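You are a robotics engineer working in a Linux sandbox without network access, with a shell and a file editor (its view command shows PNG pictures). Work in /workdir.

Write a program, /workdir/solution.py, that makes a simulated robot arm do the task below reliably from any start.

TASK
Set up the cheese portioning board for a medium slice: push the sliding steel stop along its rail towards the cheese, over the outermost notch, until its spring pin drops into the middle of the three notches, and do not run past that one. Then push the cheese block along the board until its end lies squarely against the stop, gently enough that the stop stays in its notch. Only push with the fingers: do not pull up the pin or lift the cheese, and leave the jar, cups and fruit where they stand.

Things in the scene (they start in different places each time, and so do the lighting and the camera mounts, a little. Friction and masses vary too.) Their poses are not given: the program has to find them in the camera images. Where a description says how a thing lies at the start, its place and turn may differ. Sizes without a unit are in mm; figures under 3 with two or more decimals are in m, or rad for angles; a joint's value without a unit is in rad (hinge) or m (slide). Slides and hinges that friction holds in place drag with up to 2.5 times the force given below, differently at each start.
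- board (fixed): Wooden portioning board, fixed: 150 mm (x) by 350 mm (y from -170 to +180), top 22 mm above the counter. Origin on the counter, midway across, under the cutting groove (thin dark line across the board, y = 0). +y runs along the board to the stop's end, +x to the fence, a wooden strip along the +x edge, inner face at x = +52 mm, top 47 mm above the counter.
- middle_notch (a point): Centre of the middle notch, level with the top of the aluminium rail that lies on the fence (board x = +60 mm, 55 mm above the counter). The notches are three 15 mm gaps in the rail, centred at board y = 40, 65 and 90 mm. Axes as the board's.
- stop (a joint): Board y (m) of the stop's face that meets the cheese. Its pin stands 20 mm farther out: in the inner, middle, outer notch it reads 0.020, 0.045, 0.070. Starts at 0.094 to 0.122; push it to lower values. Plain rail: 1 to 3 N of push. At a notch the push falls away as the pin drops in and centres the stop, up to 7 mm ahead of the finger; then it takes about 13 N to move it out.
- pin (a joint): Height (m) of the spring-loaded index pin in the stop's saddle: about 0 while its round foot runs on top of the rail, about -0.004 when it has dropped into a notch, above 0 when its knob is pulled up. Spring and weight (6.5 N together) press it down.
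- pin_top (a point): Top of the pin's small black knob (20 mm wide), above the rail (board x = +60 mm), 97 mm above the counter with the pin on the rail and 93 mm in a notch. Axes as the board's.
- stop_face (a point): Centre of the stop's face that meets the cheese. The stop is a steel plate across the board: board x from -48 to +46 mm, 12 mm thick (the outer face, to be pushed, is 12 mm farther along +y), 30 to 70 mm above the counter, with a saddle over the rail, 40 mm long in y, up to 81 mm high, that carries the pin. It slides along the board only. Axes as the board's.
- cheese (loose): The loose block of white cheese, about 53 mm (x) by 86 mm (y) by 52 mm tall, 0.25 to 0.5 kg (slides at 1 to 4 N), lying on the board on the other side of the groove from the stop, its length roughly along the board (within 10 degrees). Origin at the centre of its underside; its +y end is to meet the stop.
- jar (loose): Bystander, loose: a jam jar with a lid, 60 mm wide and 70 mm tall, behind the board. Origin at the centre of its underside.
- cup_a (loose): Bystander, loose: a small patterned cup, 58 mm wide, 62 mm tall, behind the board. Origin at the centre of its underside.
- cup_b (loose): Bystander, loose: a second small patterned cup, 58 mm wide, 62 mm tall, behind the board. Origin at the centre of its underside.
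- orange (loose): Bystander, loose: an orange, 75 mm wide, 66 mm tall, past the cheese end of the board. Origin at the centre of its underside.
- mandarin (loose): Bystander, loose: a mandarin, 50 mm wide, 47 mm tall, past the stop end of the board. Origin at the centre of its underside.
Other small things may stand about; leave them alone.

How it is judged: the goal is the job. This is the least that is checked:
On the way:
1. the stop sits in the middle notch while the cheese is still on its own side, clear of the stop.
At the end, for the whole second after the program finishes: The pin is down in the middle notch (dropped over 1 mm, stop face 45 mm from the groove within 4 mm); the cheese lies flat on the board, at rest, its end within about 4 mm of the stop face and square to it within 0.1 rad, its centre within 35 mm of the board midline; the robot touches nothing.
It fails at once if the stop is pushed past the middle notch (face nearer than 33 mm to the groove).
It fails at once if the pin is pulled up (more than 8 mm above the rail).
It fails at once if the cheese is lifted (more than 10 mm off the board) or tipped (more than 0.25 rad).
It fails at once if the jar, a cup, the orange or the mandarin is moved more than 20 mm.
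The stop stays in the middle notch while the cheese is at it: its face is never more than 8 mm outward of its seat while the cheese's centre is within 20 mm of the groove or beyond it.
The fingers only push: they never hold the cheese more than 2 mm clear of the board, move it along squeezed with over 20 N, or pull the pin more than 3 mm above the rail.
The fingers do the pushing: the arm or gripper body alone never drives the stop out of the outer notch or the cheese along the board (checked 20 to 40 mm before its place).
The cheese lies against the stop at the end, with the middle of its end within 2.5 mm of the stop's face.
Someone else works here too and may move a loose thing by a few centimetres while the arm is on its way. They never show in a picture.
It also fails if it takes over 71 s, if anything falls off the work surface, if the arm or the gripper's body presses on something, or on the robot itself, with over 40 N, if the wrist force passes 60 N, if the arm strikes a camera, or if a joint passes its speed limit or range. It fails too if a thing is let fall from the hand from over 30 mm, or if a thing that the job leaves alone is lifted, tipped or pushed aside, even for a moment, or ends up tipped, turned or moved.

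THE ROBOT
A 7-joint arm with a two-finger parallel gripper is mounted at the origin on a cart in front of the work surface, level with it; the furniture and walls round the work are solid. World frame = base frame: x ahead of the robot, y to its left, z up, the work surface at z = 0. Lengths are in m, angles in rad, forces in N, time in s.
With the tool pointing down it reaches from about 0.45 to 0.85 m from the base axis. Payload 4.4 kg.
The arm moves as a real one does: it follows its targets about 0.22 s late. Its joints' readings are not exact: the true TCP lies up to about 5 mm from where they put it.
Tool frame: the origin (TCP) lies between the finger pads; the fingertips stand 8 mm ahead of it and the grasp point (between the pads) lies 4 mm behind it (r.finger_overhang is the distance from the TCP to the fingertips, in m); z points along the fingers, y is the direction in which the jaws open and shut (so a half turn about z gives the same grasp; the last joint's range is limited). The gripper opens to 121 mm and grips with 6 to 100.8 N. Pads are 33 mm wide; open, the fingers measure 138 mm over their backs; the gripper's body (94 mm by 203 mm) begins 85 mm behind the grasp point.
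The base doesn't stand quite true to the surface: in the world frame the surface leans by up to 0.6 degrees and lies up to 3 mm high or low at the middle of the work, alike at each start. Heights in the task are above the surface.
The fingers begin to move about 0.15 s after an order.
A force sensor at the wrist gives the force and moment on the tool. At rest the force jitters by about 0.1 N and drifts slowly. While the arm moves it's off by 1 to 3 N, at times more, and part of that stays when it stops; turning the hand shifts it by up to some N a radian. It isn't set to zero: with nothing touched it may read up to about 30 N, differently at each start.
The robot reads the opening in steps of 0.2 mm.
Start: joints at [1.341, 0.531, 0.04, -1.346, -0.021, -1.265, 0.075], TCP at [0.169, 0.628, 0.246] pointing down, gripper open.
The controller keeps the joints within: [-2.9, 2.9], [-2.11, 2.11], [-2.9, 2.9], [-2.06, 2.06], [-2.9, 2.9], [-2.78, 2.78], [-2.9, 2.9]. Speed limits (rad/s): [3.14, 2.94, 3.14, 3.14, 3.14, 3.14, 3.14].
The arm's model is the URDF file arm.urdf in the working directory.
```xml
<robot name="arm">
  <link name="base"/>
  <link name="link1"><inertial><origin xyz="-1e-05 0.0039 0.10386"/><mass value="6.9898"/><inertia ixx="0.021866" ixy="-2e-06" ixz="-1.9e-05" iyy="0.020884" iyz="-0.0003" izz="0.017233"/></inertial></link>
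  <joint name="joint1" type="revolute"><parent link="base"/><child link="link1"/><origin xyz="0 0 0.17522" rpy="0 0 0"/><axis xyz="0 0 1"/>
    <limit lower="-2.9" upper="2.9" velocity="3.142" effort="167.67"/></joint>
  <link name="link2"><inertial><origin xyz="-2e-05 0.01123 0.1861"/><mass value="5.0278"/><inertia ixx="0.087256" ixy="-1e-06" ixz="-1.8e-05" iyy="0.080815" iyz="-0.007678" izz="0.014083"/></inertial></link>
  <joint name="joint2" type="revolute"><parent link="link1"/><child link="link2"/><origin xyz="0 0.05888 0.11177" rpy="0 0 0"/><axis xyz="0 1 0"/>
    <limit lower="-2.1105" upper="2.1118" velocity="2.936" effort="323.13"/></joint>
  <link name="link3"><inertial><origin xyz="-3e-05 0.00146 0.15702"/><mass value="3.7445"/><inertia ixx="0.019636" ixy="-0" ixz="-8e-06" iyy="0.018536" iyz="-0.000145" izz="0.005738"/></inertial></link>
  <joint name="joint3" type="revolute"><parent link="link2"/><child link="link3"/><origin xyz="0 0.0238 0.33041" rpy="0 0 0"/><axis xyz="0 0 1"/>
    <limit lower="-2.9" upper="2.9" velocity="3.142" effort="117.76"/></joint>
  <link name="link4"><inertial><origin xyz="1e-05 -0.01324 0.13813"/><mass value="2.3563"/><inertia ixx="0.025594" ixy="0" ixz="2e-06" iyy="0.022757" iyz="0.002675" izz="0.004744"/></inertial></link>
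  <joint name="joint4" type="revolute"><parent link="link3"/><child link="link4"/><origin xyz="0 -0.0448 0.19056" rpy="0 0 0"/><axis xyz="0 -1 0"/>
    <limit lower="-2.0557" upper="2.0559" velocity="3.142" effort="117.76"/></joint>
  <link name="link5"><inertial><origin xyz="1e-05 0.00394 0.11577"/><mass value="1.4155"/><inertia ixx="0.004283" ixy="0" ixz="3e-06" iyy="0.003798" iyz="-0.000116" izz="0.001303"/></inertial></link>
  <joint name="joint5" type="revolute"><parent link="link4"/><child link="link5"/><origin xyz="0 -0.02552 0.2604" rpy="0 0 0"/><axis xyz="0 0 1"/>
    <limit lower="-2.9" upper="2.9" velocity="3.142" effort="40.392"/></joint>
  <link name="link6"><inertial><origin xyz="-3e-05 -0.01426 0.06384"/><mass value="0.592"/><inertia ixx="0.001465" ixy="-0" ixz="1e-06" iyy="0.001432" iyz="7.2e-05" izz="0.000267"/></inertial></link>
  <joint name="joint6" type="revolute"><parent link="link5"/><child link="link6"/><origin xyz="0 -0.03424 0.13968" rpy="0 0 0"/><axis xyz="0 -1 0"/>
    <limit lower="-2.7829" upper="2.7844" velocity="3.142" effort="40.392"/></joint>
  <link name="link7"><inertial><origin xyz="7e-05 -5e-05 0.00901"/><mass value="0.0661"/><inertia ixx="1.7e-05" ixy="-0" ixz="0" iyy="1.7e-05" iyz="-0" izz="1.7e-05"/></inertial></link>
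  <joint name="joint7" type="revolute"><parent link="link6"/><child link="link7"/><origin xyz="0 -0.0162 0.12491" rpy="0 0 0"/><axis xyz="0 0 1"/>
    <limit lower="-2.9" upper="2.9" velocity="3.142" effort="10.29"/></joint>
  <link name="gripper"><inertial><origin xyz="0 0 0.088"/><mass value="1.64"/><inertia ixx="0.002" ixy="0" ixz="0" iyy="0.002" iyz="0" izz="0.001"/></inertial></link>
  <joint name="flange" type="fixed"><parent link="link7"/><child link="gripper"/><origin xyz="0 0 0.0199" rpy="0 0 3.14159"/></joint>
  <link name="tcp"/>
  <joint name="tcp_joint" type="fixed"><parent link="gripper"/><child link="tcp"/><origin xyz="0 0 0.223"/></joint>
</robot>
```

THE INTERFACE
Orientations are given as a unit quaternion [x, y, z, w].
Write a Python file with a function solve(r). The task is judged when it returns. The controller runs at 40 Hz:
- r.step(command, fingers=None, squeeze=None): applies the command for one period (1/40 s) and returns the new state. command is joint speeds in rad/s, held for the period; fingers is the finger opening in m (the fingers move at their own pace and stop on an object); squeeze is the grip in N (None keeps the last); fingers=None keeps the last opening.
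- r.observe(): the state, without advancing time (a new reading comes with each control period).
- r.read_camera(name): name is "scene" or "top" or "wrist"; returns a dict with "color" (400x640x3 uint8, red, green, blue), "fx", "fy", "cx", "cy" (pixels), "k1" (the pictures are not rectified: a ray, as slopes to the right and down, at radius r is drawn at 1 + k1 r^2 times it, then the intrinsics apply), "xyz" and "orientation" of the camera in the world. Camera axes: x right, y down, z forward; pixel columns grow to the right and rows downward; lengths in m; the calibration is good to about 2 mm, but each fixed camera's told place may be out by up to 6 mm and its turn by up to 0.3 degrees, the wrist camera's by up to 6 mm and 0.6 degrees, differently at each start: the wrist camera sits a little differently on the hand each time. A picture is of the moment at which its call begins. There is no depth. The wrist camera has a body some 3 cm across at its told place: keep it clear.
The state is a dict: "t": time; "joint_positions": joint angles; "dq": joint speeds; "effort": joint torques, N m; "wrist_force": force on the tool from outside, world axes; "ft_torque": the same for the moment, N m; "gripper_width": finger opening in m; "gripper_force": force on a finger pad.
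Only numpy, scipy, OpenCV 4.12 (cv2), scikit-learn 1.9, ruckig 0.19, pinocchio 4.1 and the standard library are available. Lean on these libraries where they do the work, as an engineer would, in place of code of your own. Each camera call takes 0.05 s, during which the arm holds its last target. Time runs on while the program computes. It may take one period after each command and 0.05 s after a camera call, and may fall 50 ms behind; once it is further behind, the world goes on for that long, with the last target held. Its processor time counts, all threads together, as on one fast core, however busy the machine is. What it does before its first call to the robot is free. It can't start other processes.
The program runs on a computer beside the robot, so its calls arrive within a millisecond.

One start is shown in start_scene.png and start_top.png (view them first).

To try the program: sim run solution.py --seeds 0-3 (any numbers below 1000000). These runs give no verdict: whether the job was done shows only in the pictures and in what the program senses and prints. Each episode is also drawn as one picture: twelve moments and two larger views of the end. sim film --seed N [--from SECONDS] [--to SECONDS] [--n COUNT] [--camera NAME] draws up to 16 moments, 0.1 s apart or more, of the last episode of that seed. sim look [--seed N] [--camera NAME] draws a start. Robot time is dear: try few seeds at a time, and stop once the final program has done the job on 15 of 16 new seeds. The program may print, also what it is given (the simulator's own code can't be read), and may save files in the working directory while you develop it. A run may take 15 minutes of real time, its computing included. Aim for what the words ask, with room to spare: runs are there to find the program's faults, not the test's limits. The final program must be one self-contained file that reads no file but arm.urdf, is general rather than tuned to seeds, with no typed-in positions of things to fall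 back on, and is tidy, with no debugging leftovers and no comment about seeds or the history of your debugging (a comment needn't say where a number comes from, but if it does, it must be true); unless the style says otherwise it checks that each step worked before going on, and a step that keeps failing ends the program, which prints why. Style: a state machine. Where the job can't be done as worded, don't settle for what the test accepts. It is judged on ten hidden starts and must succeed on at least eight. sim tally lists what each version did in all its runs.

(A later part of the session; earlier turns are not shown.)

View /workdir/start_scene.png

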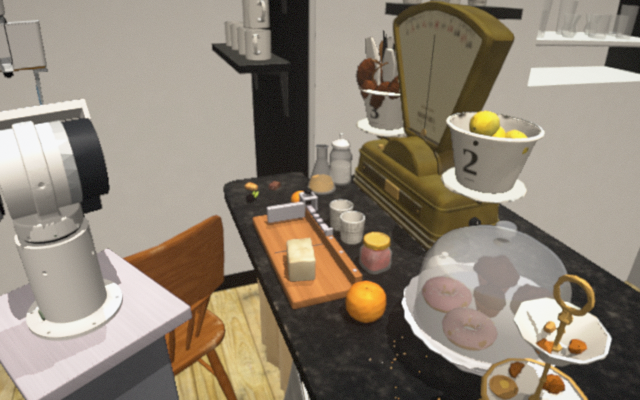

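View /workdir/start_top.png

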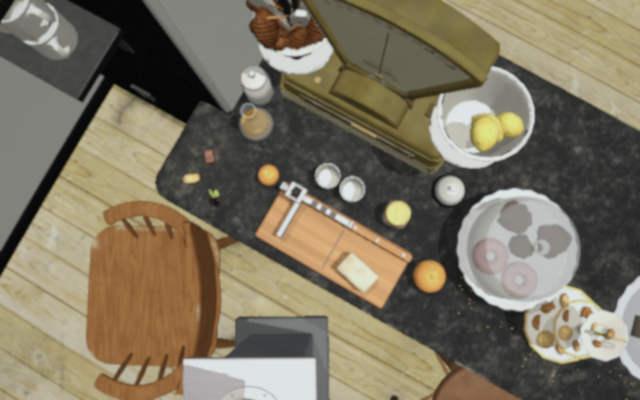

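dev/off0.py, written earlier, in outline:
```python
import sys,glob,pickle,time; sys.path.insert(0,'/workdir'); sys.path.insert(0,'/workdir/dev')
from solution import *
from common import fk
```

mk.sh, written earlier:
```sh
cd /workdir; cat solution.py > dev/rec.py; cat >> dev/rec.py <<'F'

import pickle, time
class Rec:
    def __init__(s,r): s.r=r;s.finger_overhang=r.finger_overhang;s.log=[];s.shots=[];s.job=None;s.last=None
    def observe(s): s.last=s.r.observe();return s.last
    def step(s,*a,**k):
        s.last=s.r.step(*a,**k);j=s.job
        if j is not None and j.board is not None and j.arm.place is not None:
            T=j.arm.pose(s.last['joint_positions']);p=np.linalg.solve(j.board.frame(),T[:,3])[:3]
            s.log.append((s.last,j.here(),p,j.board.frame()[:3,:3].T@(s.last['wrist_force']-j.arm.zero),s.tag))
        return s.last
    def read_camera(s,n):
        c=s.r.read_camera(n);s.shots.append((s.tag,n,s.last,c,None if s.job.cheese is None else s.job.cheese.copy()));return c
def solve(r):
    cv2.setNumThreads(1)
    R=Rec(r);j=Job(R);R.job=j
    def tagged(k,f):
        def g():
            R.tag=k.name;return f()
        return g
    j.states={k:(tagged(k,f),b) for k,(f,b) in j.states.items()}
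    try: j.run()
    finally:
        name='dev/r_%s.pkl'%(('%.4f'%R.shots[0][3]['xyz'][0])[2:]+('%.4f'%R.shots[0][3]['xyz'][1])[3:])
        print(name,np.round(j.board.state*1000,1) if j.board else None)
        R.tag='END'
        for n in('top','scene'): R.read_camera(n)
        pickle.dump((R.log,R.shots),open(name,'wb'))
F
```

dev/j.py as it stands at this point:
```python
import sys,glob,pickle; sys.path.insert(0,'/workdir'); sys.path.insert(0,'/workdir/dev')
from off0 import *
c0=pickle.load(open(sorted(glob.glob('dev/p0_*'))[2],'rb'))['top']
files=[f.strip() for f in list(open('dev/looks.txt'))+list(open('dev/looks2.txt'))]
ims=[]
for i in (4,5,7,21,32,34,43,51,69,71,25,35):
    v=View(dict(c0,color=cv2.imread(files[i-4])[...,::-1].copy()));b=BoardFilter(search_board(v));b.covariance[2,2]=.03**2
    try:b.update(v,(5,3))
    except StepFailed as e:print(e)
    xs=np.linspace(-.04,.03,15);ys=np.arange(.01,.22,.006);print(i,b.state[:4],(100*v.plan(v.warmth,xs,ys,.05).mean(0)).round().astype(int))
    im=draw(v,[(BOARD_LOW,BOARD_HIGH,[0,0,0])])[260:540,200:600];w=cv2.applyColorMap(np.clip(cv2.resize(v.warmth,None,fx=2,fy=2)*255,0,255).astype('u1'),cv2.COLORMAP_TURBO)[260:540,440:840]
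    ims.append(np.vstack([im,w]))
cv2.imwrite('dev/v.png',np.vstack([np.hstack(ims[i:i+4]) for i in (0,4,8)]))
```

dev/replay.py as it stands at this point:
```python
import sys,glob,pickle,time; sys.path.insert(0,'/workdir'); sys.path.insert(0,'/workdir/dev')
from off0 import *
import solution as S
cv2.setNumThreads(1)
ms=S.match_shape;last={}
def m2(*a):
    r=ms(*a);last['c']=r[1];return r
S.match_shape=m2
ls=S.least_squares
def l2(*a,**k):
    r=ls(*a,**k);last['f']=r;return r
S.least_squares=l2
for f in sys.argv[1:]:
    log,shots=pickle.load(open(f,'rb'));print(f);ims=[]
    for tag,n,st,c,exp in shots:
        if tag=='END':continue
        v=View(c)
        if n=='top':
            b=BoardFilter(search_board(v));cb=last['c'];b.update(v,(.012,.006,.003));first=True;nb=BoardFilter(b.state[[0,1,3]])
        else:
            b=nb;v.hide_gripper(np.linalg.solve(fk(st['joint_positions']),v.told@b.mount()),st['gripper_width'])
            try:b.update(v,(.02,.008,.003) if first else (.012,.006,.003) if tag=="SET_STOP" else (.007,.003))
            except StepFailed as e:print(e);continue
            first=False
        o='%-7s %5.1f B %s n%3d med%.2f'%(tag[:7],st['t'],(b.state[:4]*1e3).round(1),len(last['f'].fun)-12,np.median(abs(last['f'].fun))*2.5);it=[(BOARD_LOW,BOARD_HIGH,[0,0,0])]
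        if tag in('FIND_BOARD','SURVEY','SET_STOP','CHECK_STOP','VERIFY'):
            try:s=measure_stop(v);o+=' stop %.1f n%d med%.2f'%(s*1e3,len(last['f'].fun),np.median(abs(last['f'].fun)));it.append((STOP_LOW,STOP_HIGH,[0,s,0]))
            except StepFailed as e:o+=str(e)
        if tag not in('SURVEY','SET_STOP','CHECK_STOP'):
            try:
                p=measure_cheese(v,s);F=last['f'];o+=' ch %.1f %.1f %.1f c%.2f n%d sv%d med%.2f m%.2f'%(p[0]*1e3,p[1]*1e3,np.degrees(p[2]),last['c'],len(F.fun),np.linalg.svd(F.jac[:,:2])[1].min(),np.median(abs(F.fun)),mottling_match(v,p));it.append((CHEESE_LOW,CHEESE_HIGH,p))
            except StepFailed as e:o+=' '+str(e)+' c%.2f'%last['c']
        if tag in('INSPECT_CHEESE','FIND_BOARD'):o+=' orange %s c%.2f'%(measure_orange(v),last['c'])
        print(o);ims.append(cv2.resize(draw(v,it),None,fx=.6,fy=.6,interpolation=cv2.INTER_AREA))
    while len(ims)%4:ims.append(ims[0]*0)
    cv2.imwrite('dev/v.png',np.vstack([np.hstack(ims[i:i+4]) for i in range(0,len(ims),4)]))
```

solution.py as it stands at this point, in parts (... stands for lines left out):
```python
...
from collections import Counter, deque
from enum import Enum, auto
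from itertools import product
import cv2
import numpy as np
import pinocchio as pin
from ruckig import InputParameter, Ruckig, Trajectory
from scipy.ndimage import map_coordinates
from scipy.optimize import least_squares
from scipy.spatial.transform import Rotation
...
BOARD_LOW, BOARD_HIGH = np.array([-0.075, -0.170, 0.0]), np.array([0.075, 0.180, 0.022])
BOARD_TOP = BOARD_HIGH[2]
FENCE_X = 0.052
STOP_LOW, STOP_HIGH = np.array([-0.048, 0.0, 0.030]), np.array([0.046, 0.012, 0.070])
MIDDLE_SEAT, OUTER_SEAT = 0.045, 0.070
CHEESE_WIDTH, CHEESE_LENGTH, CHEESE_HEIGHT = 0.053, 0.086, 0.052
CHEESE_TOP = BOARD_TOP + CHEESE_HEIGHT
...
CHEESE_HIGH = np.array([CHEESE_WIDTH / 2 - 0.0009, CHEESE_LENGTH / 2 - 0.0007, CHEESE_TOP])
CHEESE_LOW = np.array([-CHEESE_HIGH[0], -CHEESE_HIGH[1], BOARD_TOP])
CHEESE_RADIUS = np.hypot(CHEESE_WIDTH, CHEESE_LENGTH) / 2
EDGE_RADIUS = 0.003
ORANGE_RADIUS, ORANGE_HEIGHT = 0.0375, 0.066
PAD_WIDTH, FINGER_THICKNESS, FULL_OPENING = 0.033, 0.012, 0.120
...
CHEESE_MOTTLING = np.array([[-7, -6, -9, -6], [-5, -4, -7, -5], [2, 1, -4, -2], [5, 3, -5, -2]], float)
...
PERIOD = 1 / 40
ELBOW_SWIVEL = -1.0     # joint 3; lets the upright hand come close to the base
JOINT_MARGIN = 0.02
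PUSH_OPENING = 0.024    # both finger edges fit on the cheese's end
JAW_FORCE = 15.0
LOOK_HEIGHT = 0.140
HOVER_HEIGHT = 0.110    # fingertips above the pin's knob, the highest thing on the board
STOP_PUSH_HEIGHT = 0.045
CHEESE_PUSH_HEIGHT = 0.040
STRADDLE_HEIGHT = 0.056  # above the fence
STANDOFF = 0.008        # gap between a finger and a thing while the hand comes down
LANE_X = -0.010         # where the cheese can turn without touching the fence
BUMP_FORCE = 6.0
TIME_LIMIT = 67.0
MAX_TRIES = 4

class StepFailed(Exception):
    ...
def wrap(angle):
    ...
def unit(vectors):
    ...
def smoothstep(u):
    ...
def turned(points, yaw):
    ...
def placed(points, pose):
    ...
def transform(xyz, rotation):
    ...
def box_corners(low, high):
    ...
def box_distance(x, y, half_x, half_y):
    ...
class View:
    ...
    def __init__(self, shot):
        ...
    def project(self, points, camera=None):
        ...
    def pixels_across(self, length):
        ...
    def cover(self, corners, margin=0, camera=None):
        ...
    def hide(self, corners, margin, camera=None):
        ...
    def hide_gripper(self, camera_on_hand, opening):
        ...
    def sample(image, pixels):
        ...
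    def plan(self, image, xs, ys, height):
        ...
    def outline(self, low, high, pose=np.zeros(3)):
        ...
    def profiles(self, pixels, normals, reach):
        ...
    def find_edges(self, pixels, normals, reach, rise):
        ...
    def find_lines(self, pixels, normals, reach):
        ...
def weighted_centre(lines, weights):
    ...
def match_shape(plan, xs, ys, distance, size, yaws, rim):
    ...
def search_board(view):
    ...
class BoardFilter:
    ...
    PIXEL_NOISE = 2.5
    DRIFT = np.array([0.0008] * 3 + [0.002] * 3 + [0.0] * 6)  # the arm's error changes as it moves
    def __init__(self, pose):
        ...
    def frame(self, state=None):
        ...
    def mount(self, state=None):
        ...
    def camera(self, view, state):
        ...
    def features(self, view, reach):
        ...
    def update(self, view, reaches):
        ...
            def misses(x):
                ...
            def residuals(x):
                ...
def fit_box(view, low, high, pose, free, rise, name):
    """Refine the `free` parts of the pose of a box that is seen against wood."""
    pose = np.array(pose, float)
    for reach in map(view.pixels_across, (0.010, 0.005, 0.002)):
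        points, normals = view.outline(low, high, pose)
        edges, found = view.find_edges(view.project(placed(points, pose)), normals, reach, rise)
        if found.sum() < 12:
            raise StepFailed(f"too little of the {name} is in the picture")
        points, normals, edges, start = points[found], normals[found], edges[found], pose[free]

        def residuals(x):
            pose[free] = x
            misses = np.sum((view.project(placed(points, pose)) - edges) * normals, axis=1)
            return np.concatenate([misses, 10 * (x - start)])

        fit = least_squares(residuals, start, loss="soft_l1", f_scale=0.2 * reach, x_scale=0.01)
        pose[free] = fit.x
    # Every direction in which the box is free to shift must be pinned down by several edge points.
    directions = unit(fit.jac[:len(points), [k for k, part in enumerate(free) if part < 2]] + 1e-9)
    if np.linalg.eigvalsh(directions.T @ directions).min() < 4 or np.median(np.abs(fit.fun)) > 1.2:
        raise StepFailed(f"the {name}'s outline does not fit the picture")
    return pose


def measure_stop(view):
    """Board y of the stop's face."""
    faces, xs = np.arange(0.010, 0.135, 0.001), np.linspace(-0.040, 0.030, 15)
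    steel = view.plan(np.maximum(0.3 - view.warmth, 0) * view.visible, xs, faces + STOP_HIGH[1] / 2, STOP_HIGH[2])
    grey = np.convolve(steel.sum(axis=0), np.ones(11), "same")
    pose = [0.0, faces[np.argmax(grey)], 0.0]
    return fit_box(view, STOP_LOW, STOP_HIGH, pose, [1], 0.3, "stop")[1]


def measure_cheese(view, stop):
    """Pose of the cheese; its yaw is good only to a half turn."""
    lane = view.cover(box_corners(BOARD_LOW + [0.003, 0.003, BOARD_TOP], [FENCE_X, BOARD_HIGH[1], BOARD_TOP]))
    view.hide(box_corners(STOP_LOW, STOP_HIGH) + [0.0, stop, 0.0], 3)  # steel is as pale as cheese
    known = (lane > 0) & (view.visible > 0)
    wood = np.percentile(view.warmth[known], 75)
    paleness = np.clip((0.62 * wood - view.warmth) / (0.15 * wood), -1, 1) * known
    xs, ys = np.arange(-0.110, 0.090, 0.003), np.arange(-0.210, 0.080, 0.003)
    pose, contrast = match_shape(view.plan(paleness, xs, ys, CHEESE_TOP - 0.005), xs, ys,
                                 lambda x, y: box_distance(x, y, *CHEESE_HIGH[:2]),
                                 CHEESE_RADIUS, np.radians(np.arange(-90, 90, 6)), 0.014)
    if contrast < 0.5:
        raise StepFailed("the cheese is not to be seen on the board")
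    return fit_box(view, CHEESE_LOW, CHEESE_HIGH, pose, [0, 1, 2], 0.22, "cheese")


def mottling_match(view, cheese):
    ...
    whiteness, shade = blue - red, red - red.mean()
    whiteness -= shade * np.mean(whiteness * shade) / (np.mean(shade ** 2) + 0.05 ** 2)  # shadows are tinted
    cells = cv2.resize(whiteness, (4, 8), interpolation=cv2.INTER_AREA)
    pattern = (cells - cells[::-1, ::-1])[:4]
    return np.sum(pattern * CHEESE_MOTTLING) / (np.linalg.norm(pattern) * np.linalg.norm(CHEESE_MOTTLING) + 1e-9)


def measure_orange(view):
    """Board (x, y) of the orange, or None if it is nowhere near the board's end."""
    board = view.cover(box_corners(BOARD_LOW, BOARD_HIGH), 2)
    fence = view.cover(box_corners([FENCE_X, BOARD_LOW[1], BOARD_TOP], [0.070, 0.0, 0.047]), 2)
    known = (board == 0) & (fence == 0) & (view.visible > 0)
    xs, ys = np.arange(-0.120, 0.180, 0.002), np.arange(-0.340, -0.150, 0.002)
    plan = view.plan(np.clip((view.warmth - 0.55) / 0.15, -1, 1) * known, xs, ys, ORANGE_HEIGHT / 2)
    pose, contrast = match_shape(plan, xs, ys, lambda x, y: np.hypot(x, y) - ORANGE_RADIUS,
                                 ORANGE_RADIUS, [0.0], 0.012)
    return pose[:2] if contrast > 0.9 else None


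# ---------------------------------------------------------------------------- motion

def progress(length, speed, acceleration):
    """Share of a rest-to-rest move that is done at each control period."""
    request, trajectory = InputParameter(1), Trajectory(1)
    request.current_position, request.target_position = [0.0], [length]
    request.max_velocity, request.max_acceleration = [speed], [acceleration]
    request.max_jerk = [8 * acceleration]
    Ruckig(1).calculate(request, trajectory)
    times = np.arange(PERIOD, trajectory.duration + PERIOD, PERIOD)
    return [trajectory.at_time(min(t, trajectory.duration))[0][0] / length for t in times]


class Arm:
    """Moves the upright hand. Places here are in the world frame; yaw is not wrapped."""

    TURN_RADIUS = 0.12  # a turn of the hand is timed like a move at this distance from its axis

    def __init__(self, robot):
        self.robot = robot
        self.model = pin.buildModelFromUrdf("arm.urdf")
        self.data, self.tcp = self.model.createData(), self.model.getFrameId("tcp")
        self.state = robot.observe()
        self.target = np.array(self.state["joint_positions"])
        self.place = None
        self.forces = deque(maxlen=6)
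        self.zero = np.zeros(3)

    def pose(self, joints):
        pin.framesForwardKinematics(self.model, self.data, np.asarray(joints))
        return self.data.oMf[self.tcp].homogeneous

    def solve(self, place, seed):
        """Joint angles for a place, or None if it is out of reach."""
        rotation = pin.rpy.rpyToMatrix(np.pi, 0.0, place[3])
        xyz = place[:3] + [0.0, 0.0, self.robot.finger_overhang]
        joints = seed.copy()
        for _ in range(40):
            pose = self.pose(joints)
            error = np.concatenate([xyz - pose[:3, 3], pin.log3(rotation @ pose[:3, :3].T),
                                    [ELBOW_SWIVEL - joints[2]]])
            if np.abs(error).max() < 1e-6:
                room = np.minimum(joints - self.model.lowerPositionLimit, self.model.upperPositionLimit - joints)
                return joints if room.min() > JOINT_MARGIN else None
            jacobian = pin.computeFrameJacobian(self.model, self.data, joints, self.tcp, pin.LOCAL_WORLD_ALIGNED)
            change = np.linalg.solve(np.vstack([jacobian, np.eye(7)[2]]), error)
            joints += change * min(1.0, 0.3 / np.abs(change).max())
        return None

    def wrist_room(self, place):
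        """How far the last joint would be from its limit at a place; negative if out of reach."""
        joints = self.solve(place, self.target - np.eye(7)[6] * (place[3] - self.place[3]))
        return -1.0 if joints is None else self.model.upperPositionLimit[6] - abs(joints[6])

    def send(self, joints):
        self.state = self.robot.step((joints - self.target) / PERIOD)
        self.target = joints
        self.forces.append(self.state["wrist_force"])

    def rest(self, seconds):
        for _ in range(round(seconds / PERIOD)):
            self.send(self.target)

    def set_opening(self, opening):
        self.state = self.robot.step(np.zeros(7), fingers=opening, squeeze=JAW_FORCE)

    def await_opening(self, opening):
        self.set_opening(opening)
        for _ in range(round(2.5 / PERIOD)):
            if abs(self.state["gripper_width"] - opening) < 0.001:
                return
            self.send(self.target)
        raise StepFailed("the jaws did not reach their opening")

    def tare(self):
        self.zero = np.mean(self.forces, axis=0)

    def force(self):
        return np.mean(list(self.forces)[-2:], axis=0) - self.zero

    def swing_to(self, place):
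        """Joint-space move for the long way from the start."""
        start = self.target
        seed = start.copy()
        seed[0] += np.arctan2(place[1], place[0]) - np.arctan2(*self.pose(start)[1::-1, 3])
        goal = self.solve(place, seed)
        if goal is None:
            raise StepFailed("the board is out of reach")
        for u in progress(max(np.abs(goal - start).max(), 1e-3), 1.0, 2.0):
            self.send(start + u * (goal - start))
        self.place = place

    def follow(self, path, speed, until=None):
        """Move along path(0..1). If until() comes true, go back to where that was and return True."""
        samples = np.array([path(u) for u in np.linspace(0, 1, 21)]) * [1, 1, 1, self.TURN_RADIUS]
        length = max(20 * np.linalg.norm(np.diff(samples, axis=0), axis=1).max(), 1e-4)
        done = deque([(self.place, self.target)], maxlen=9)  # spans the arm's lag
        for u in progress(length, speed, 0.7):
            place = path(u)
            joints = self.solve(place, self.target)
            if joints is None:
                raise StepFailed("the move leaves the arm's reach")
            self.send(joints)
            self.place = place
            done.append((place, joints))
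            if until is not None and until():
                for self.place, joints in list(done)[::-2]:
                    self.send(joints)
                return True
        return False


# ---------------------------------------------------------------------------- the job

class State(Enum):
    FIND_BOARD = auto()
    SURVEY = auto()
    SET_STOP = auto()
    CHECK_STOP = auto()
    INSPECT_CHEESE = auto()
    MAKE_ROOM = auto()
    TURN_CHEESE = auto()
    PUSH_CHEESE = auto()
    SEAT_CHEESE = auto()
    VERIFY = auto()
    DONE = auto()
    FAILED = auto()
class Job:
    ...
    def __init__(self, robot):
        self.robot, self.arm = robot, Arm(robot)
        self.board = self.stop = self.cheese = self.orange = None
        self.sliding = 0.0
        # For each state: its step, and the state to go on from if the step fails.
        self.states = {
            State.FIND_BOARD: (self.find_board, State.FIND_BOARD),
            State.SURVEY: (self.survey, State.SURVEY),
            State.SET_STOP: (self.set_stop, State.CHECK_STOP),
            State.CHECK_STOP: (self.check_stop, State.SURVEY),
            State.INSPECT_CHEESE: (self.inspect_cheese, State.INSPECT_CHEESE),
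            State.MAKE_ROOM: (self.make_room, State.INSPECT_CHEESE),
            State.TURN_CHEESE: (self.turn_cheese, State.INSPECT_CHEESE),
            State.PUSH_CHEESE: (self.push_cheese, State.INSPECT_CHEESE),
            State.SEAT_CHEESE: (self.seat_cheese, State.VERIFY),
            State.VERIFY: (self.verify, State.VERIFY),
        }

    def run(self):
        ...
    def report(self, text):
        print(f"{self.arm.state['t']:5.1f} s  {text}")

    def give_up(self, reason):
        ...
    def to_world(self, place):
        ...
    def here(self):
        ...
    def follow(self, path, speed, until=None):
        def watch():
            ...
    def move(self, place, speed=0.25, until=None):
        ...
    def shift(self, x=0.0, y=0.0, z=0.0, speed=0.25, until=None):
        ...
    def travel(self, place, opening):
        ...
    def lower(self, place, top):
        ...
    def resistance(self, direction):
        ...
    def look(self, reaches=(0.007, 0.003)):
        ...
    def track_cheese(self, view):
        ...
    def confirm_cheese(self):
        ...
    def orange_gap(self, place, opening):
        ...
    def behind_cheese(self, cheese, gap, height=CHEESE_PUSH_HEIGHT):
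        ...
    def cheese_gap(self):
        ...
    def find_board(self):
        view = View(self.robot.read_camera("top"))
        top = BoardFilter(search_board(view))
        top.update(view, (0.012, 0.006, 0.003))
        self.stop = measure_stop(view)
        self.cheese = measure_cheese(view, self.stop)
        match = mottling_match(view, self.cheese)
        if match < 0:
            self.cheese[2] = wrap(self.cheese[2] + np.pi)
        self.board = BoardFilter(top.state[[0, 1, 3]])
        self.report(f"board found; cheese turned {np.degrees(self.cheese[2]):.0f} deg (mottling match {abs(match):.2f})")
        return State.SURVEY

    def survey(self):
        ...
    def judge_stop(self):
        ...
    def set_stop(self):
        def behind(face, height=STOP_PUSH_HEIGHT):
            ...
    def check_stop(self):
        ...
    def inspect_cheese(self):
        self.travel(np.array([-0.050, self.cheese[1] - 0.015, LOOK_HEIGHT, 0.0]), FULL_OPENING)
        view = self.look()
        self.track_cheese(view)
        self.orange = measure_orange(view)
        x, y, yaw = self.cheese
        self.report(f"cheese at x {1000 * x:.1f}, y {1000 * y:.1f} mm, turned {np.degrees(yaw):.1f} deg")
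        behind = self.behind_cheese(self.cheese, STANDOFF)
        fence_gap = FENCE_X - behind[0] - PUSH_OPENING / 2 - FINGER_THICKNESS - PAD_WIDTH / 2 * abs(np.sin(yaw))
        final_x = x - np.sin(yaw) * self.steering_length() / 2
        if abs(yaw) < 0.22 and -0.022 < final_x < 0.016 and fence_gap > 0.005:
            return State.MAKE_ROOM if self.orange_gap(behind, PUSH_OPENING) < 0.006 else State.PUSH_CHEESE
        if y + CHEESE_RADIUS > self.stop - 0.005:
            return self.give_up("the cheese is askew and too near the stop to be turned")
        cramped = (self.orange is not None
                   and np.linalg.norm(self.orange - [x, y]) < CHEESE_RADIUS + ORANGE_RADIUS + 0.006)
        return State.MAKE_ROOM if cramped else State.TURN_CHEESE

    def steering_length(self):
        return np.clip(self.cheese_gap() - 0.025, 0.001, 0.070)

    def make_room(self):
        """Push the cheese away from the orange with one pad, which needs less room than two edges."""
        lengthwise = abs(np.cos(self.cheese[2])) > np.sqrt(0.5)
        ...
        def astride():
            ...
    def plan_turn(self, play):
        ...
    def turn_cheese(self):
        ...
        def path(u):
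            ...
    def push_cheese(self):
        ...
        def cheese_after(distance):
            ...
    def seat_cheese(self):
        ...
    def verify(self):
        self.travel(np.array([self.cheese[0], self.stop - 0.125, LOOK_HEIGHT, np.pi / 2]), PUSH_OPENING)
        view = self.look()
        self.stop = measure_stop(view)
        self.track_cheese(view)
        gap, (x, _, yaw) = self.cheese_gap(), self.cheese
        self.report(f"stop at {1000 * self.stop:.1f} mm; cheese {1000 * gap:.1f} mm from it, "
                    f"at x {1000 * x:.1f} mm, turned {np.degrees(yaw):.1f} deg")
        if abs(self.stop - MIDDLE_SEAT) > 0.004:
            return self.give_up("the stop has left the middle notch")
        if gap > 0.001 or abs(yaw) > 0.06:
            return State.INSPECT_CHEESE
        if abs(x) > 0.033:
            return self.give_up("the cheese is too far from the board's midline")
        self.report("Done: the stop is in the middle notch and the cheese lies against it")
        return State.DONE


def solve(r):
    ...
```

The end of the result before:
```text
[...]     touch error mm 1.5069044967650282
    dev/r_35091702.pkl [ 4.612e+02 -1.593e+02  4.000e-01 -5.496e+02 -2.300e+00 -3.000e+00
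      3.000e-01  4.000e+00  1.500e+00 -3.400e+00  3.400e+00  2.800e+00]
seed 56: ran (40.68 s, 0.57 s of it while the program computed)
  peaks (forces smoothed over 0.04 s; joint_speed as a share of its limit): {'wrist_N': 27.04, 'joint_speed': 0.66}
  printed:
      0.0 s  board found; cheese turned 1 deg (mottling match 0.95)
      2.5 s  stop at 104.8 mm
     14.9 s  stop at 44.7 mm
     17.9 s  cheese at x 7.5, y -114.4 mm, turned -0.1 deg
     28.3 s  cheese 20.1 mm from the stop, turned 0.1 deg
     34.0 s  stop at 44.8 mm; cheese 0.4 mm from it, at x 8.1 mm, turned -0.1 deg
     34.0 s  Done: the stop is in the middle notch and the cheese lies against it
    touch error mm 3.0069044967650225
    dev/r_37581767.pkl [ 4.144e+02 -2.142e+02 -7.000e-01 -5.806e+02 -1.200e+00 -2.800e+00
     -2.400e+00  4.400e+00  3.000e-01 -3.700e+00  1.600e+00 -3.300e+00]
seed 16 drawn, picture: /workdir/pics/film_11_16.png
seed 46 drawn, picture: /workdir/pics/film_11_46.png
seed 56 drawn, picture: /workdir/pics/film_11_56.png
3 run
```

```bash
cd /workdir; cat > dev/j.py <<'E'
import sys,glob,pickle; sys.path.insert(0,'/workdir'); sys.path.insert(0,'/workdir/dev')
from off0 import *
c0=pickle.load(open(sorted(glob.glob('dev/p0_*'))[2],'rb'))['top']
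files=[f.strip() for f in list(open('dev/looks.txt'))+list(open('dev/looks2.txt'))]
v=View(dict(c0,color=cv2.imread(files[3])[...,::-1].copy()));b=BoardFilter(search_board(v));b.covariance[2,2]=.03**2;b.update(v,(.012,.006,.003))
p=np.array([0,.114,0]);pts,n=v.outline(STOP_LOW,STOP_HIGH,p);px=v.project(placed(pts,p));e,ok=v.find_edges(px,n,3,.3);print(b.state[:4]);print(np.c_[pts*1e3,((e-px)*n).sum(1),ok].round(1)[::3])
E
python dev/j.py; python dev/replay.py dev/r_35501821.pkl dev/r_35091702.pkl dev/r_37581767.pkl | cut -c1-14,45-
cat > dev/ends.py <<'E'
import cv2,sys,numpy as np
ims=[]
for f in sys.argv[1:]:
    im=cv2.imread(f)[675:975,190:490].copy();cv2.putText(im,f.split('_')[-1][:-4],(3,290),0,.6,(0,255,255),2);ims.append(cv2.resize(im,None,fx=1.5,fy=1.5,interpolation=cv2.INTER_CUBIC))
while len(ims)%4:ims.append(ims[0]*0)
cv2.imwrite('/workdir/dev/v2.png',np.vstack([np.hstack(ims[i:i+4]) for i in range(0,len(ims),4)]))
E
```

View /workdir/pics/film_11_16.png

```text
[ 0.4652 -0.0835  0.0298 -0.479 ]
[[-42.    0.   32.5  -1.4   1. ]
 [-30.    0.   32.5  -1.4   1. ]
 [-18.    0.   32.5  -1.4   1. ]
 [ -6.    0.   32.5  -1.3   1. ]
 [  6.    0.   32.5  -1.1   1. ]
 [ 18.    0.   32.5  -1.4   1. ]
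 [ 30.    0.   32.5  -1.    1. ]
 [-42.   11.9  67.6  -1.2   1. ]
 [-30.   11.9  67.6  -1.2   1. ]
 [-18.   11.9  67.6  -1.2   1. ]
 [ -6.   11.9  67.6  -1.1   1. ]
 [  6.   11.9  67.6  -1.1   1. ]
 [ 18.   11.9  67.6  -1.3   1. ]
 [ 30.   11.9  67.6  -1.3   1. ]
 [-48.    6.   67.   -0.5   1. ]
 [-48.    2.8  40.   -0.5   1. ]
 [-48.    2.8  52.   -0.5   1. ]
 [-48.    2.8  64.   -0.4   1. ]
 [ 45.9   2.2  44.   -1.3   0. ]
 [ 45.9   2.2  56.   -1.4   0. ]]
dev/r_35501821
FIND_BO   0.0 ] n142 med0.13 stop 120.9 n54 med0.93 ch 14.7 -93.2 -0.0 c1.77 n85 sv2206 med0.29 m-0.98 orange [ 0.05  -0.232] c1.61
SURVEY    2.5 ] n115 med0.16 stop 118.3 n43 med0.54
SET_STO   4.5 ] n 77 med0.07 stop 119.0 n60 med0.11
CHECK_S  15.7 ] n 69 med0.13 stop 44.6 n49 med0.23
INSPECT  18.6 ] n145 med0.17 ch 12.3 -94.1 -0.3 c1.75 n63 sv3546 med0.49 m-0.81 orange [ 0.042 -0.222] c0.99
TURN_CH  20.5 ] n 76 med0.13 ch 12.5 -94.0 -1.0 c1.35 n70 sv2652 med0.42 m-0.37
INSPECT  31.3 ] n144 med0.14 ch -11.1 -85.1 2.1 c1.88 n85 sv3774 med0.51 m0.97 orange [ 0.05  -0.242] c1.03
PUSH_CH  33.2 ] n 81 med0.16 ch -10.5 -85.4 2.0 c1.85 n63 sv5282 med0.19 m0.88
PUSH_CH  36.6 ] n 57 med0.15 ch -10.5 -85.6 2.0 c1.74 n54 sv5358 med0.23 m0.72
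SEAT_CH  40.5 ] n 53 med0.16 ch -11.4 -18.1 0.1 c1.57 n49 sv5002 med0.20 m0.35
VERIFY   46.0 ] n 73 med0.11 stop 44.6 n45 med0.21 ch -11.3 1.5 0.1 c1.55 n47 sv3527 med0.18 m0.78
dev/r_35091702
FIND_BO   0.0 ] n167 med0.15 stop 97.1 n59 med0.95 ch -26.5 -116.3 2.5 c1.70 n85 sv1958 med0.41 m0.97 orange [ 0.044 -0.242] c1.64
SURVEY    2.5 ] n102 med0.13 stop 95.4 n55 med0.22
SET_STO   4.5 ] n 80 med0.12 stop 95.9 n60 med0.38
CHECK_S  14.3 ] n 65 med0.12 stop 45.4 n49 med0.25
INSPECT  17.3 ] n144 med0.18 ch -27.6 -116.9 1.3 c1.57 n85 sv4194 med0.55 m0.84 orange [ 0.046 -0.25 ] c1.00
TURN_CH  19.2 ] n 40 med0.27 ch -27.1 -115.5 0.9 c1.18 n66 sv3214 med0.51 m0.12
INSPECT  26.0 ] n139 med0.10 ch -14.7 -117.7 -7.4 c1.72 n81 sv3983 med0.29 m0.90 orange [ 0.046 -0.25 ] c1.02
PUSH_CH  27.9 ] n 61 med0.18 ch -14.4 -117.2 -7.5 c1.71 n58 sv5164 med0.16 m0.96
PUSH_CH  31.4 ] n 44 med0.13 ch -14.2 -117.6 -7.5 c1.61 n52 sv5401 med0.23 m0.32
SEAT_CH  36.7 ] n 49 med0.16 ch -10.0 -17.1 0.2 c1.47 n50 sv5646 med0.25 m0.74
VERIFY   42.1 ] n 68 med0.16 stop 44.8 n45 med0.16 ch -10.2 2.1 0.2 c1.48 n46 sv3631 med0.18 m0.47
dev/r_37581767
FIND_BO   0.0 ] n161 med0.11 stop 106.3 n60 med0.40 ch 8.9 -115.7 0.6 c1.66 n85 sv2019 med0.18 m0.95 orange [ 0.048 -0.246] c1.49
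SURVEY    2.5 ] n101 med0.09 stop 104.8 n47 med0.52
SET_STO   4.4 ] n 80 med0.09 stop 105.0 n60 med0.50
CHECK_S  14.9 ] n 66 med0.15 stop 44.7 n49 med0.37
INSPECT  17.9 ] n145 med0.12 ch 7.5 -114.4 -0.1 c1.81 n63 sv4872 med0.13 m0.97 orange [ 0.044 -0.24 ] c0.96
PUSH_CH  19.9 ] n 65 med0.15 ch 7.7 -114.4 -0.1 c1.64 n63 sv5541 med0.24 m0.98
PUSH_CH  23.3 ] n 47 med0.17 ch 7.5 -114.3 -0.1 c1.49 n54 sv5749 med0.34 m0.98
SEAT_CH  28.3 ] n 50 med0.19 ch 8.0 -18.4 0.1 c1.32 n50 sv5871 med0.25 m0.92
VERIFY   34.0 ] n 67 med0.09 stop 44.8 n45 med0.19 ch 8.1 1.5 -0.1 c1.40 n46 sv3360 med0.17 m0.97
```

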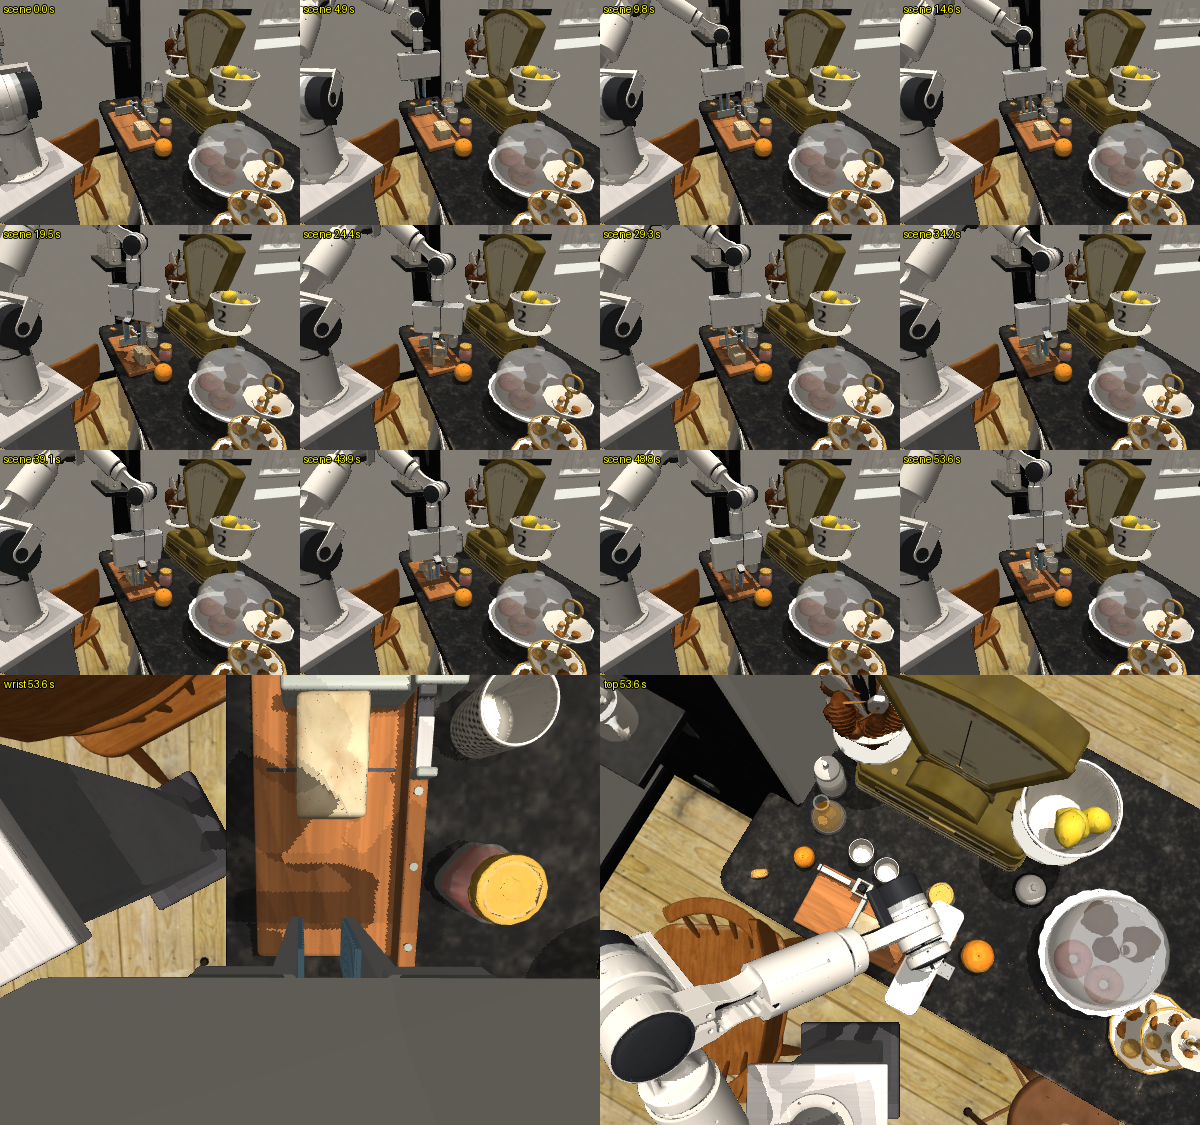

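```bash
cd /workdir; python - <<'E'
exec(open('dev/ed.py').read())
block("def measure_stop","def measure_cheese",'''def search_stop(view):
    """Rough board y of the stop's face: the greyest strip across the board."""
    faces, xs = np.arange(0.010, 0.135, 0.001), np.linspace(-0.040, 0.030, 15)
    steel = view.plan(np.maximum(0.3 - view.warmth, 0) * view.visible, xs, faces + STOP_HIGH[1] / 2, STOP_HIGH[2])
    return faces[np.argmax(np.convolve(steel.sum(axis=0), np.ones(11), "same"))]


def measure_stop(view):
    """Board y of the stop's face."""
    return fit_box(view, STOP_LOW, STOP_HIGH, [0.0, search_stop(view), 0.0], [1], 0.3, "stop")[1]


''')
rep('''        self.stop = measure_stop(view)
        self.cheese = measure_cheese(view, self.stop)
''','''        self.cheese = measure_cheese(view, search_stop(view))
''')
rep("np.median(np.abs(fit.fun)) > 1.2","np.median(np.abs(fit.fun)) > 1.5")
block("def measure_orange","# ------",'''def measure_orange(view):
    """Board (x, y) of the orange, or None if it is nowhere near the board's end."""
    board = view.cover(box_corners(BOARD_LOW, BOARD_HIGH), 3)
    fence = view.cover(box_corners([FENCE_X, BOARD_LOW[1], BOARD_TOP], [0.070, 0.0, 0.047]), 3)
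    red, _, blue = cv2.split(view.colour)
    fruit = ((red - blue) / (red + 15) > 0.33) & (board == 0) & (fence == 0) & (view.visible > 0)
    cell = 0.002
    xs, ys = np.arange(-0.080, 0.160, cell), np.arange(-0.340, BOARD_LOW[1] + 0.010, cell)
    plan = (view.plan(fruit, xs, ys, ORANGE_HEIGHT / 2) > 0.5).astype(np.uint8)
    plan = cv2.morphologyEx(plan, cv2.MORPH_OPEN, cv2.getStructuringElement(cv2.MORPH_ELLIPSE, (15, 15)))
    _, _, stats, centres = cv2.connectedComponentsWithStats(plan)
    areas = stats[1:, cv2.CC_STAT_AREA] * cell ** 2 / (np.pi * ORANGE_RADIUS ** 2)
    if not np.any(areas > 0.5):
        return None
    return [xs[0], ys[0]] + cell * centres[1 + np.argmin(np.abs(areas - 1))][::-1]


''')
rep("STRADDLE_HEIGHT = 0.056","STRADDLE_HEIGHT = 0.057")
save()
E
python dev/replay.py dev/r_* | grep orange | sed 's/ B .*orange/ /'
cat > dev/k.py <<'E'
import pickle,glob,cv2,numpy as np
ims=[]
for f in glob.glob('dev/r_*'):
    for tag,n,st,c,e in pickle.load(open(f,'rb'))[1]:
        if tag=='INSPECT_CHEESE':ims.append(c['color'][:270,:,::-1]);break
cv2.imwrite('dev/v.png',np.vstack([np.hstack(ims[i:i+2]) for i in range(0,len(ims)-1,2)]))
E
python dev/k.py
```

View /workdir/dev/v.png

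```text
FIND_BO   0.0  [ 0.0444 -0.2427] c1.70
INSPECT  17.3  [ 0.0452 -0.2437] c1.57
INSPECT  26.0  [ 0.0449 -0.244 ] c1.72
FIND_BO   0.0  [ 0.0491 -0.2325] c1.77
INSPECT  18.6  [ 0.0469 -0.2328] c1.75
INSPECT  31.3  [ 0.0465 -0.2328] c1.88
FIND_BO   0.0  [ 0.0423 -0.2315] c1.74
INSPECT  18.2  [ 0.0421 -0.2338] c1.48
INSPECT  27.9  [ 0.0419 -0.2346] c1.90
FIND_BO   0.0  [ 0.0478 -0.246 ] c1.66
INSPECT  17.9  [ 0.0493 -0.253 ] c1.81
FIND_BO   0.0  [ 0.0507 -0.2391] c1.77
INSPECT  17.9  [ 0.0507 -0.2423] c1.73
INSPECT  29.4  [ 0.0504 -0.2426] c1.90
FIND_BO   0.0  [ 0.0401 -0.2395] c1.80
INSPECT  17.9  [ 0.04   -0.2415] c1.87
```

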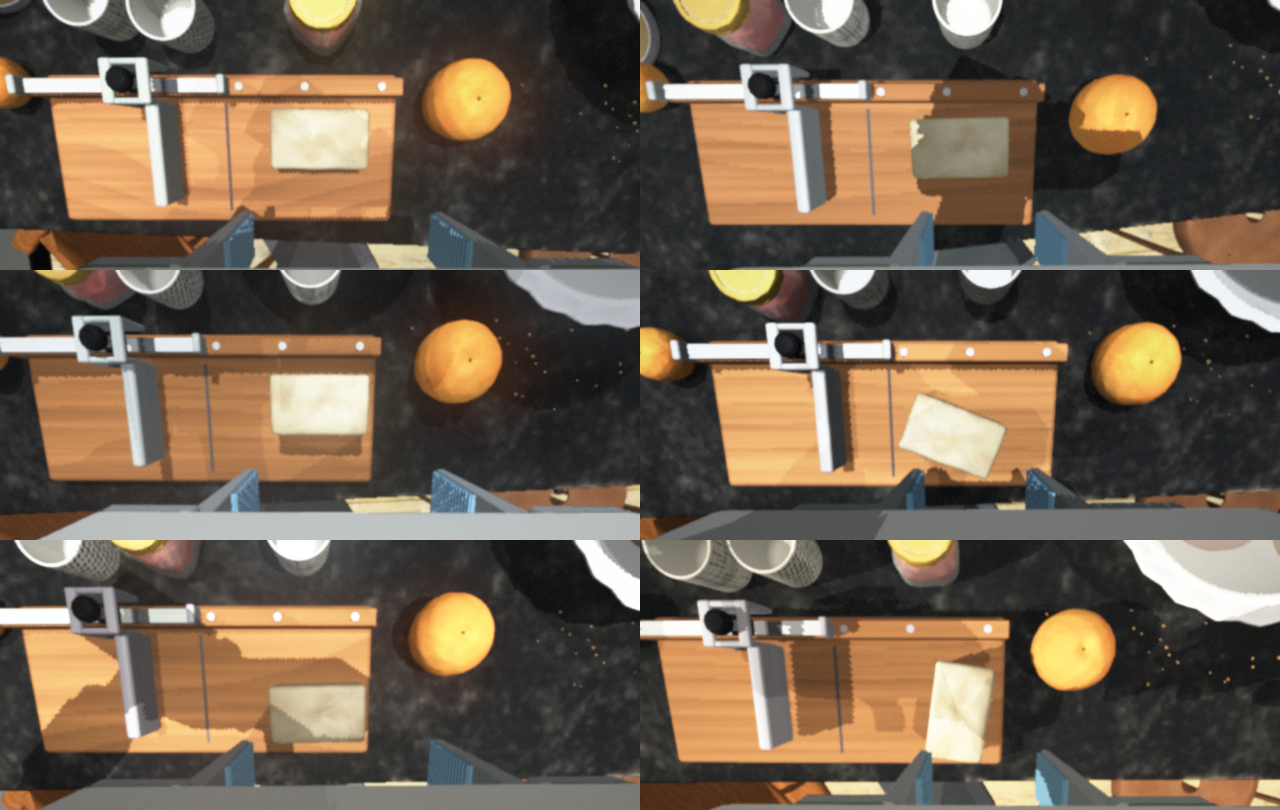

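```bash
cd /workdir; python - <<'E'
exec(open('dev/ed.py').read())
rep("    fruit = ((red - blue) / (red + 15) > 0.33) & (board","    fruit = (red - blue > np.maximum(0.33 * red, 55)) & (board")
rep('''                for self.place, joints in list(done)[::-2]:
                    self.send(joints)
                return True''','''                for _, joints in list(done)[::-2]:
                    self.send(joints)
                self.place = done[0][0]
                return True''')
rep('''        self.state = self.robot.step((joints - self.target) / PERIOD)
        self.target = joints
        self.forces.append(self.state["wrist_force"])

    def rest(self, seconds):
        for _ in range(round(seconds / PERIOD)):
            self.send(self.target)
''','''        self.state = self.robot.step((joints - self.target) / PERIOD)
        if np.any(joints != self.target):
            self.last_moved = self.state["t"]
        self.target = joints
        self.forces.append(self.state["wrist_force"])

    def settle(self):
        """Wait until the arm has caught up with its target."""
        while self.state["t"] < self.last_moved + 0.45:
            self.send(self.target)
''')
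rep("        self.place = None\n        self.forces","        self.place = None\n        self.last_moved = self.state[\"t\"]\n        self.forces")
import re
s=re.sub(r"self\.arm\.rest\([0-9.]+\)","self.arm.settle()",s)
rep("{self.arm.state['t']:5.1f}","{self.robot.observe()['t']:5.1f}")
block("        if abs(yaw) < 0.22 and","    def steering_length",'''        can_push = abs(yaw) < 0.22 and fence_gap > 0.005
        can_turn = y + CHEESE_RADIUS < self.stop - 0.005
        if can_push and (-0.022 < final_x < 0.016 or not can_turn):
            return State.PUSH_CHEESE if self.orange_gap(behind, PUSH_OPENING) > STANDOFF else State.MAKE_ROOM
        if not can_turn:
            return self.give_up("the cheese is askew and too near the stop to be turned")
        if self.orange is not None and np.linalg.norm(self.orange - [x, y]) < CHEESE_RADIUS + ORANGE_RADIUS + STANDOFF:
            return State.MAKE_ROOM
        return State.TURN_CHEESE

''')
save()
E
python dev/replay.py dev/r_37581767.pkl dev/r_35501821.pkl| grep orange | sed 's/ B .*orange/ /'
sh dev/mk.sh; cp dev/rec.py dev/fault.py; cat >> dev/fault.py <<'E'
_mo=measure_orange
def measure_orange(v):
    o=_mo(v);print('   true orange',o);return np.array([0.02,-0.212])
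_mv=Job.move;_n=Counter()
def mv(self,place,speed=.25,until=None):
    if self.robot.tag=='SET_STOP' and _n['a']<2 and speed in(.008,.004) and abs(self.cheese[2])<1: _n['a']+=1;return False
    if self.robot.tag=='SEAT_CHEESE' and speed==.003 and not _n['b']: _n['b']=1;return True
    return _mv(self,place,speed,until)
Job.move=mv
E
sim run dev/fault.py --seeds 56,35
```

```text
FIND_BO   0.0  [ 0.048  -0.2462] c1.66
INSPECT  17.9  [ 0.0474 -0.2482] c1.81
FIND_BO   0.0  [ 0.0495 -0.2327] c1.77
INSPECT  18.6  [ 0.049  -0.2358] c1.75
INSPECT  31.3  [ 0.0485 -0.2363] c1.88
seed 56: ran (70.14 s, 2.09 s of it while the program computed)
  peaks (forces smoothed over 0.04 s; joint_speed as a share of its limit): {'wrist_N': 27.32, 'joint_speed': 0.68}
  printed:
      0.6 s  board found; cheese turned 1 deg (mottling match 0.95)
      2.8 s  stop at 104.8 mm
     10.8 s  stop at 71.6 mm
     21.6 s  stop at 45.3 mm
       true orange [ 0.04746926 -0.2480358 ]
     24.7 s  cheese at x 7.6, y -114.4 mm, turned 0.0 deg
       true orange [ 0.04711887 -0.24873254]
     32.5 s  cheese at x 7.9, y -78.7 mm, turned -0.2 deg
     41.1 s  cheese 20.0 mm from the stop, turned 0.1 deg
     44.9 s  stop at 45.0 mm; cheese 4.4 mm from it, at x 8.7 mm, turned 0.1 deg
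       true orange [ 0.04682805 -0.25032637]
     46.9 s  cheese at x 8.5, y -2.3 mm, turned 0.1 deg
     51.9 s  PUSH_CHEESE failed: the cheese's outline does not fit the picture
       true orange [ 0.0470349  -0.25041208]
     54.6 s  cheese at x 8.5, y -2.3 mm, turned 0.2 deg
     59.5 s  PUSH_CHEESE failed: the cheese's outline does not fit the picture
       true orange [ 0.04707033 -0.25024514]
     62.2 s  cheese at x 8.6, y -2.3 mm, turned 0.1 deg
     67.3 s  PUSH_CHEESE failed: the cheese's outline does not fit the picture
     67.4 s  Giving up: out of time in INSPECT_CHEESE
    dev/r_37581767.pkl [ 4.139e+02 -2.142e+02 -1.000e+00 -5.809e+02 -3.900e+00 -6.400e+00
     -3.200e+00  4.700e+00  4.000e-01 -1.800e+00  2.000e+00 -2.600e+00]
seed 35: ran (69.47 s, 1.77 s of it while the program computed)
  peaks (forces smoothed over 0.04 s; joint_speed as a share of its limit): {'wrist_N': 21.07, 'joint_speed': 0.7}
  printed:
      0.7 s  board found; cheese turned 86 deg (mottling match 0.98)
      2.9 s  stop at 96.9 mm
     15.1 s  stop at 45.0 mm
       true orange [ 0.04168394 -0.23965845]
     18.1 s  cheese at x -20.1, y -125.6 mm, turned 87.8 deg
       true orange [ 0.04180336 -0.24092886]
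     25.8 s  cheese at x -19.1, y -90.8 mm, turned 87.9 deg
       true orange [ 0.04131537 -0.2409794 ]
     35.7 s  cheese at x -11.9, y -88.1 mm, turned 1.9 deg
       true orange [ 0.04099774 -0.24182366]
     43.4 s  cheese at x -11.8, y -50.8 mm, turned 2.2 deg
     50.9 s  cheese 20.1 mm from the stop, turned 0.3 deg
     54.8 s  stop at 45.3 mm; cheese 4.6 mm from it, at x -11.8 mm, turned -0.1 deg
       true orange [ 0.04068539 -0.2426882 ]
     56.7 s  cheese at x -12.0, y -2.4 mm, turned 0.3 deg
     61.4 s  PUSH_CHEESE failed: the cheese's outline does not fit the picture
       true orange [ 0.04035649 -0.24282947]
     64.1 s  cheese at x -12.4, y -2.3 mm, turned 0.4 deg
     67.0 s  Giving up: out of time in PUSH_CHEESE
    dev/r_37621794.pkl [ 424.3 -170.    -2.6 -494.    -4.5   -5.2   -2.    -1.1   -2.     5.5
        4.6    3. ]
seed 35 drawn, picture: /workdir/pics/film_13_35.png
seed 56 drawn, picture: /workdir/pics/film_13_56.png
2 run
```

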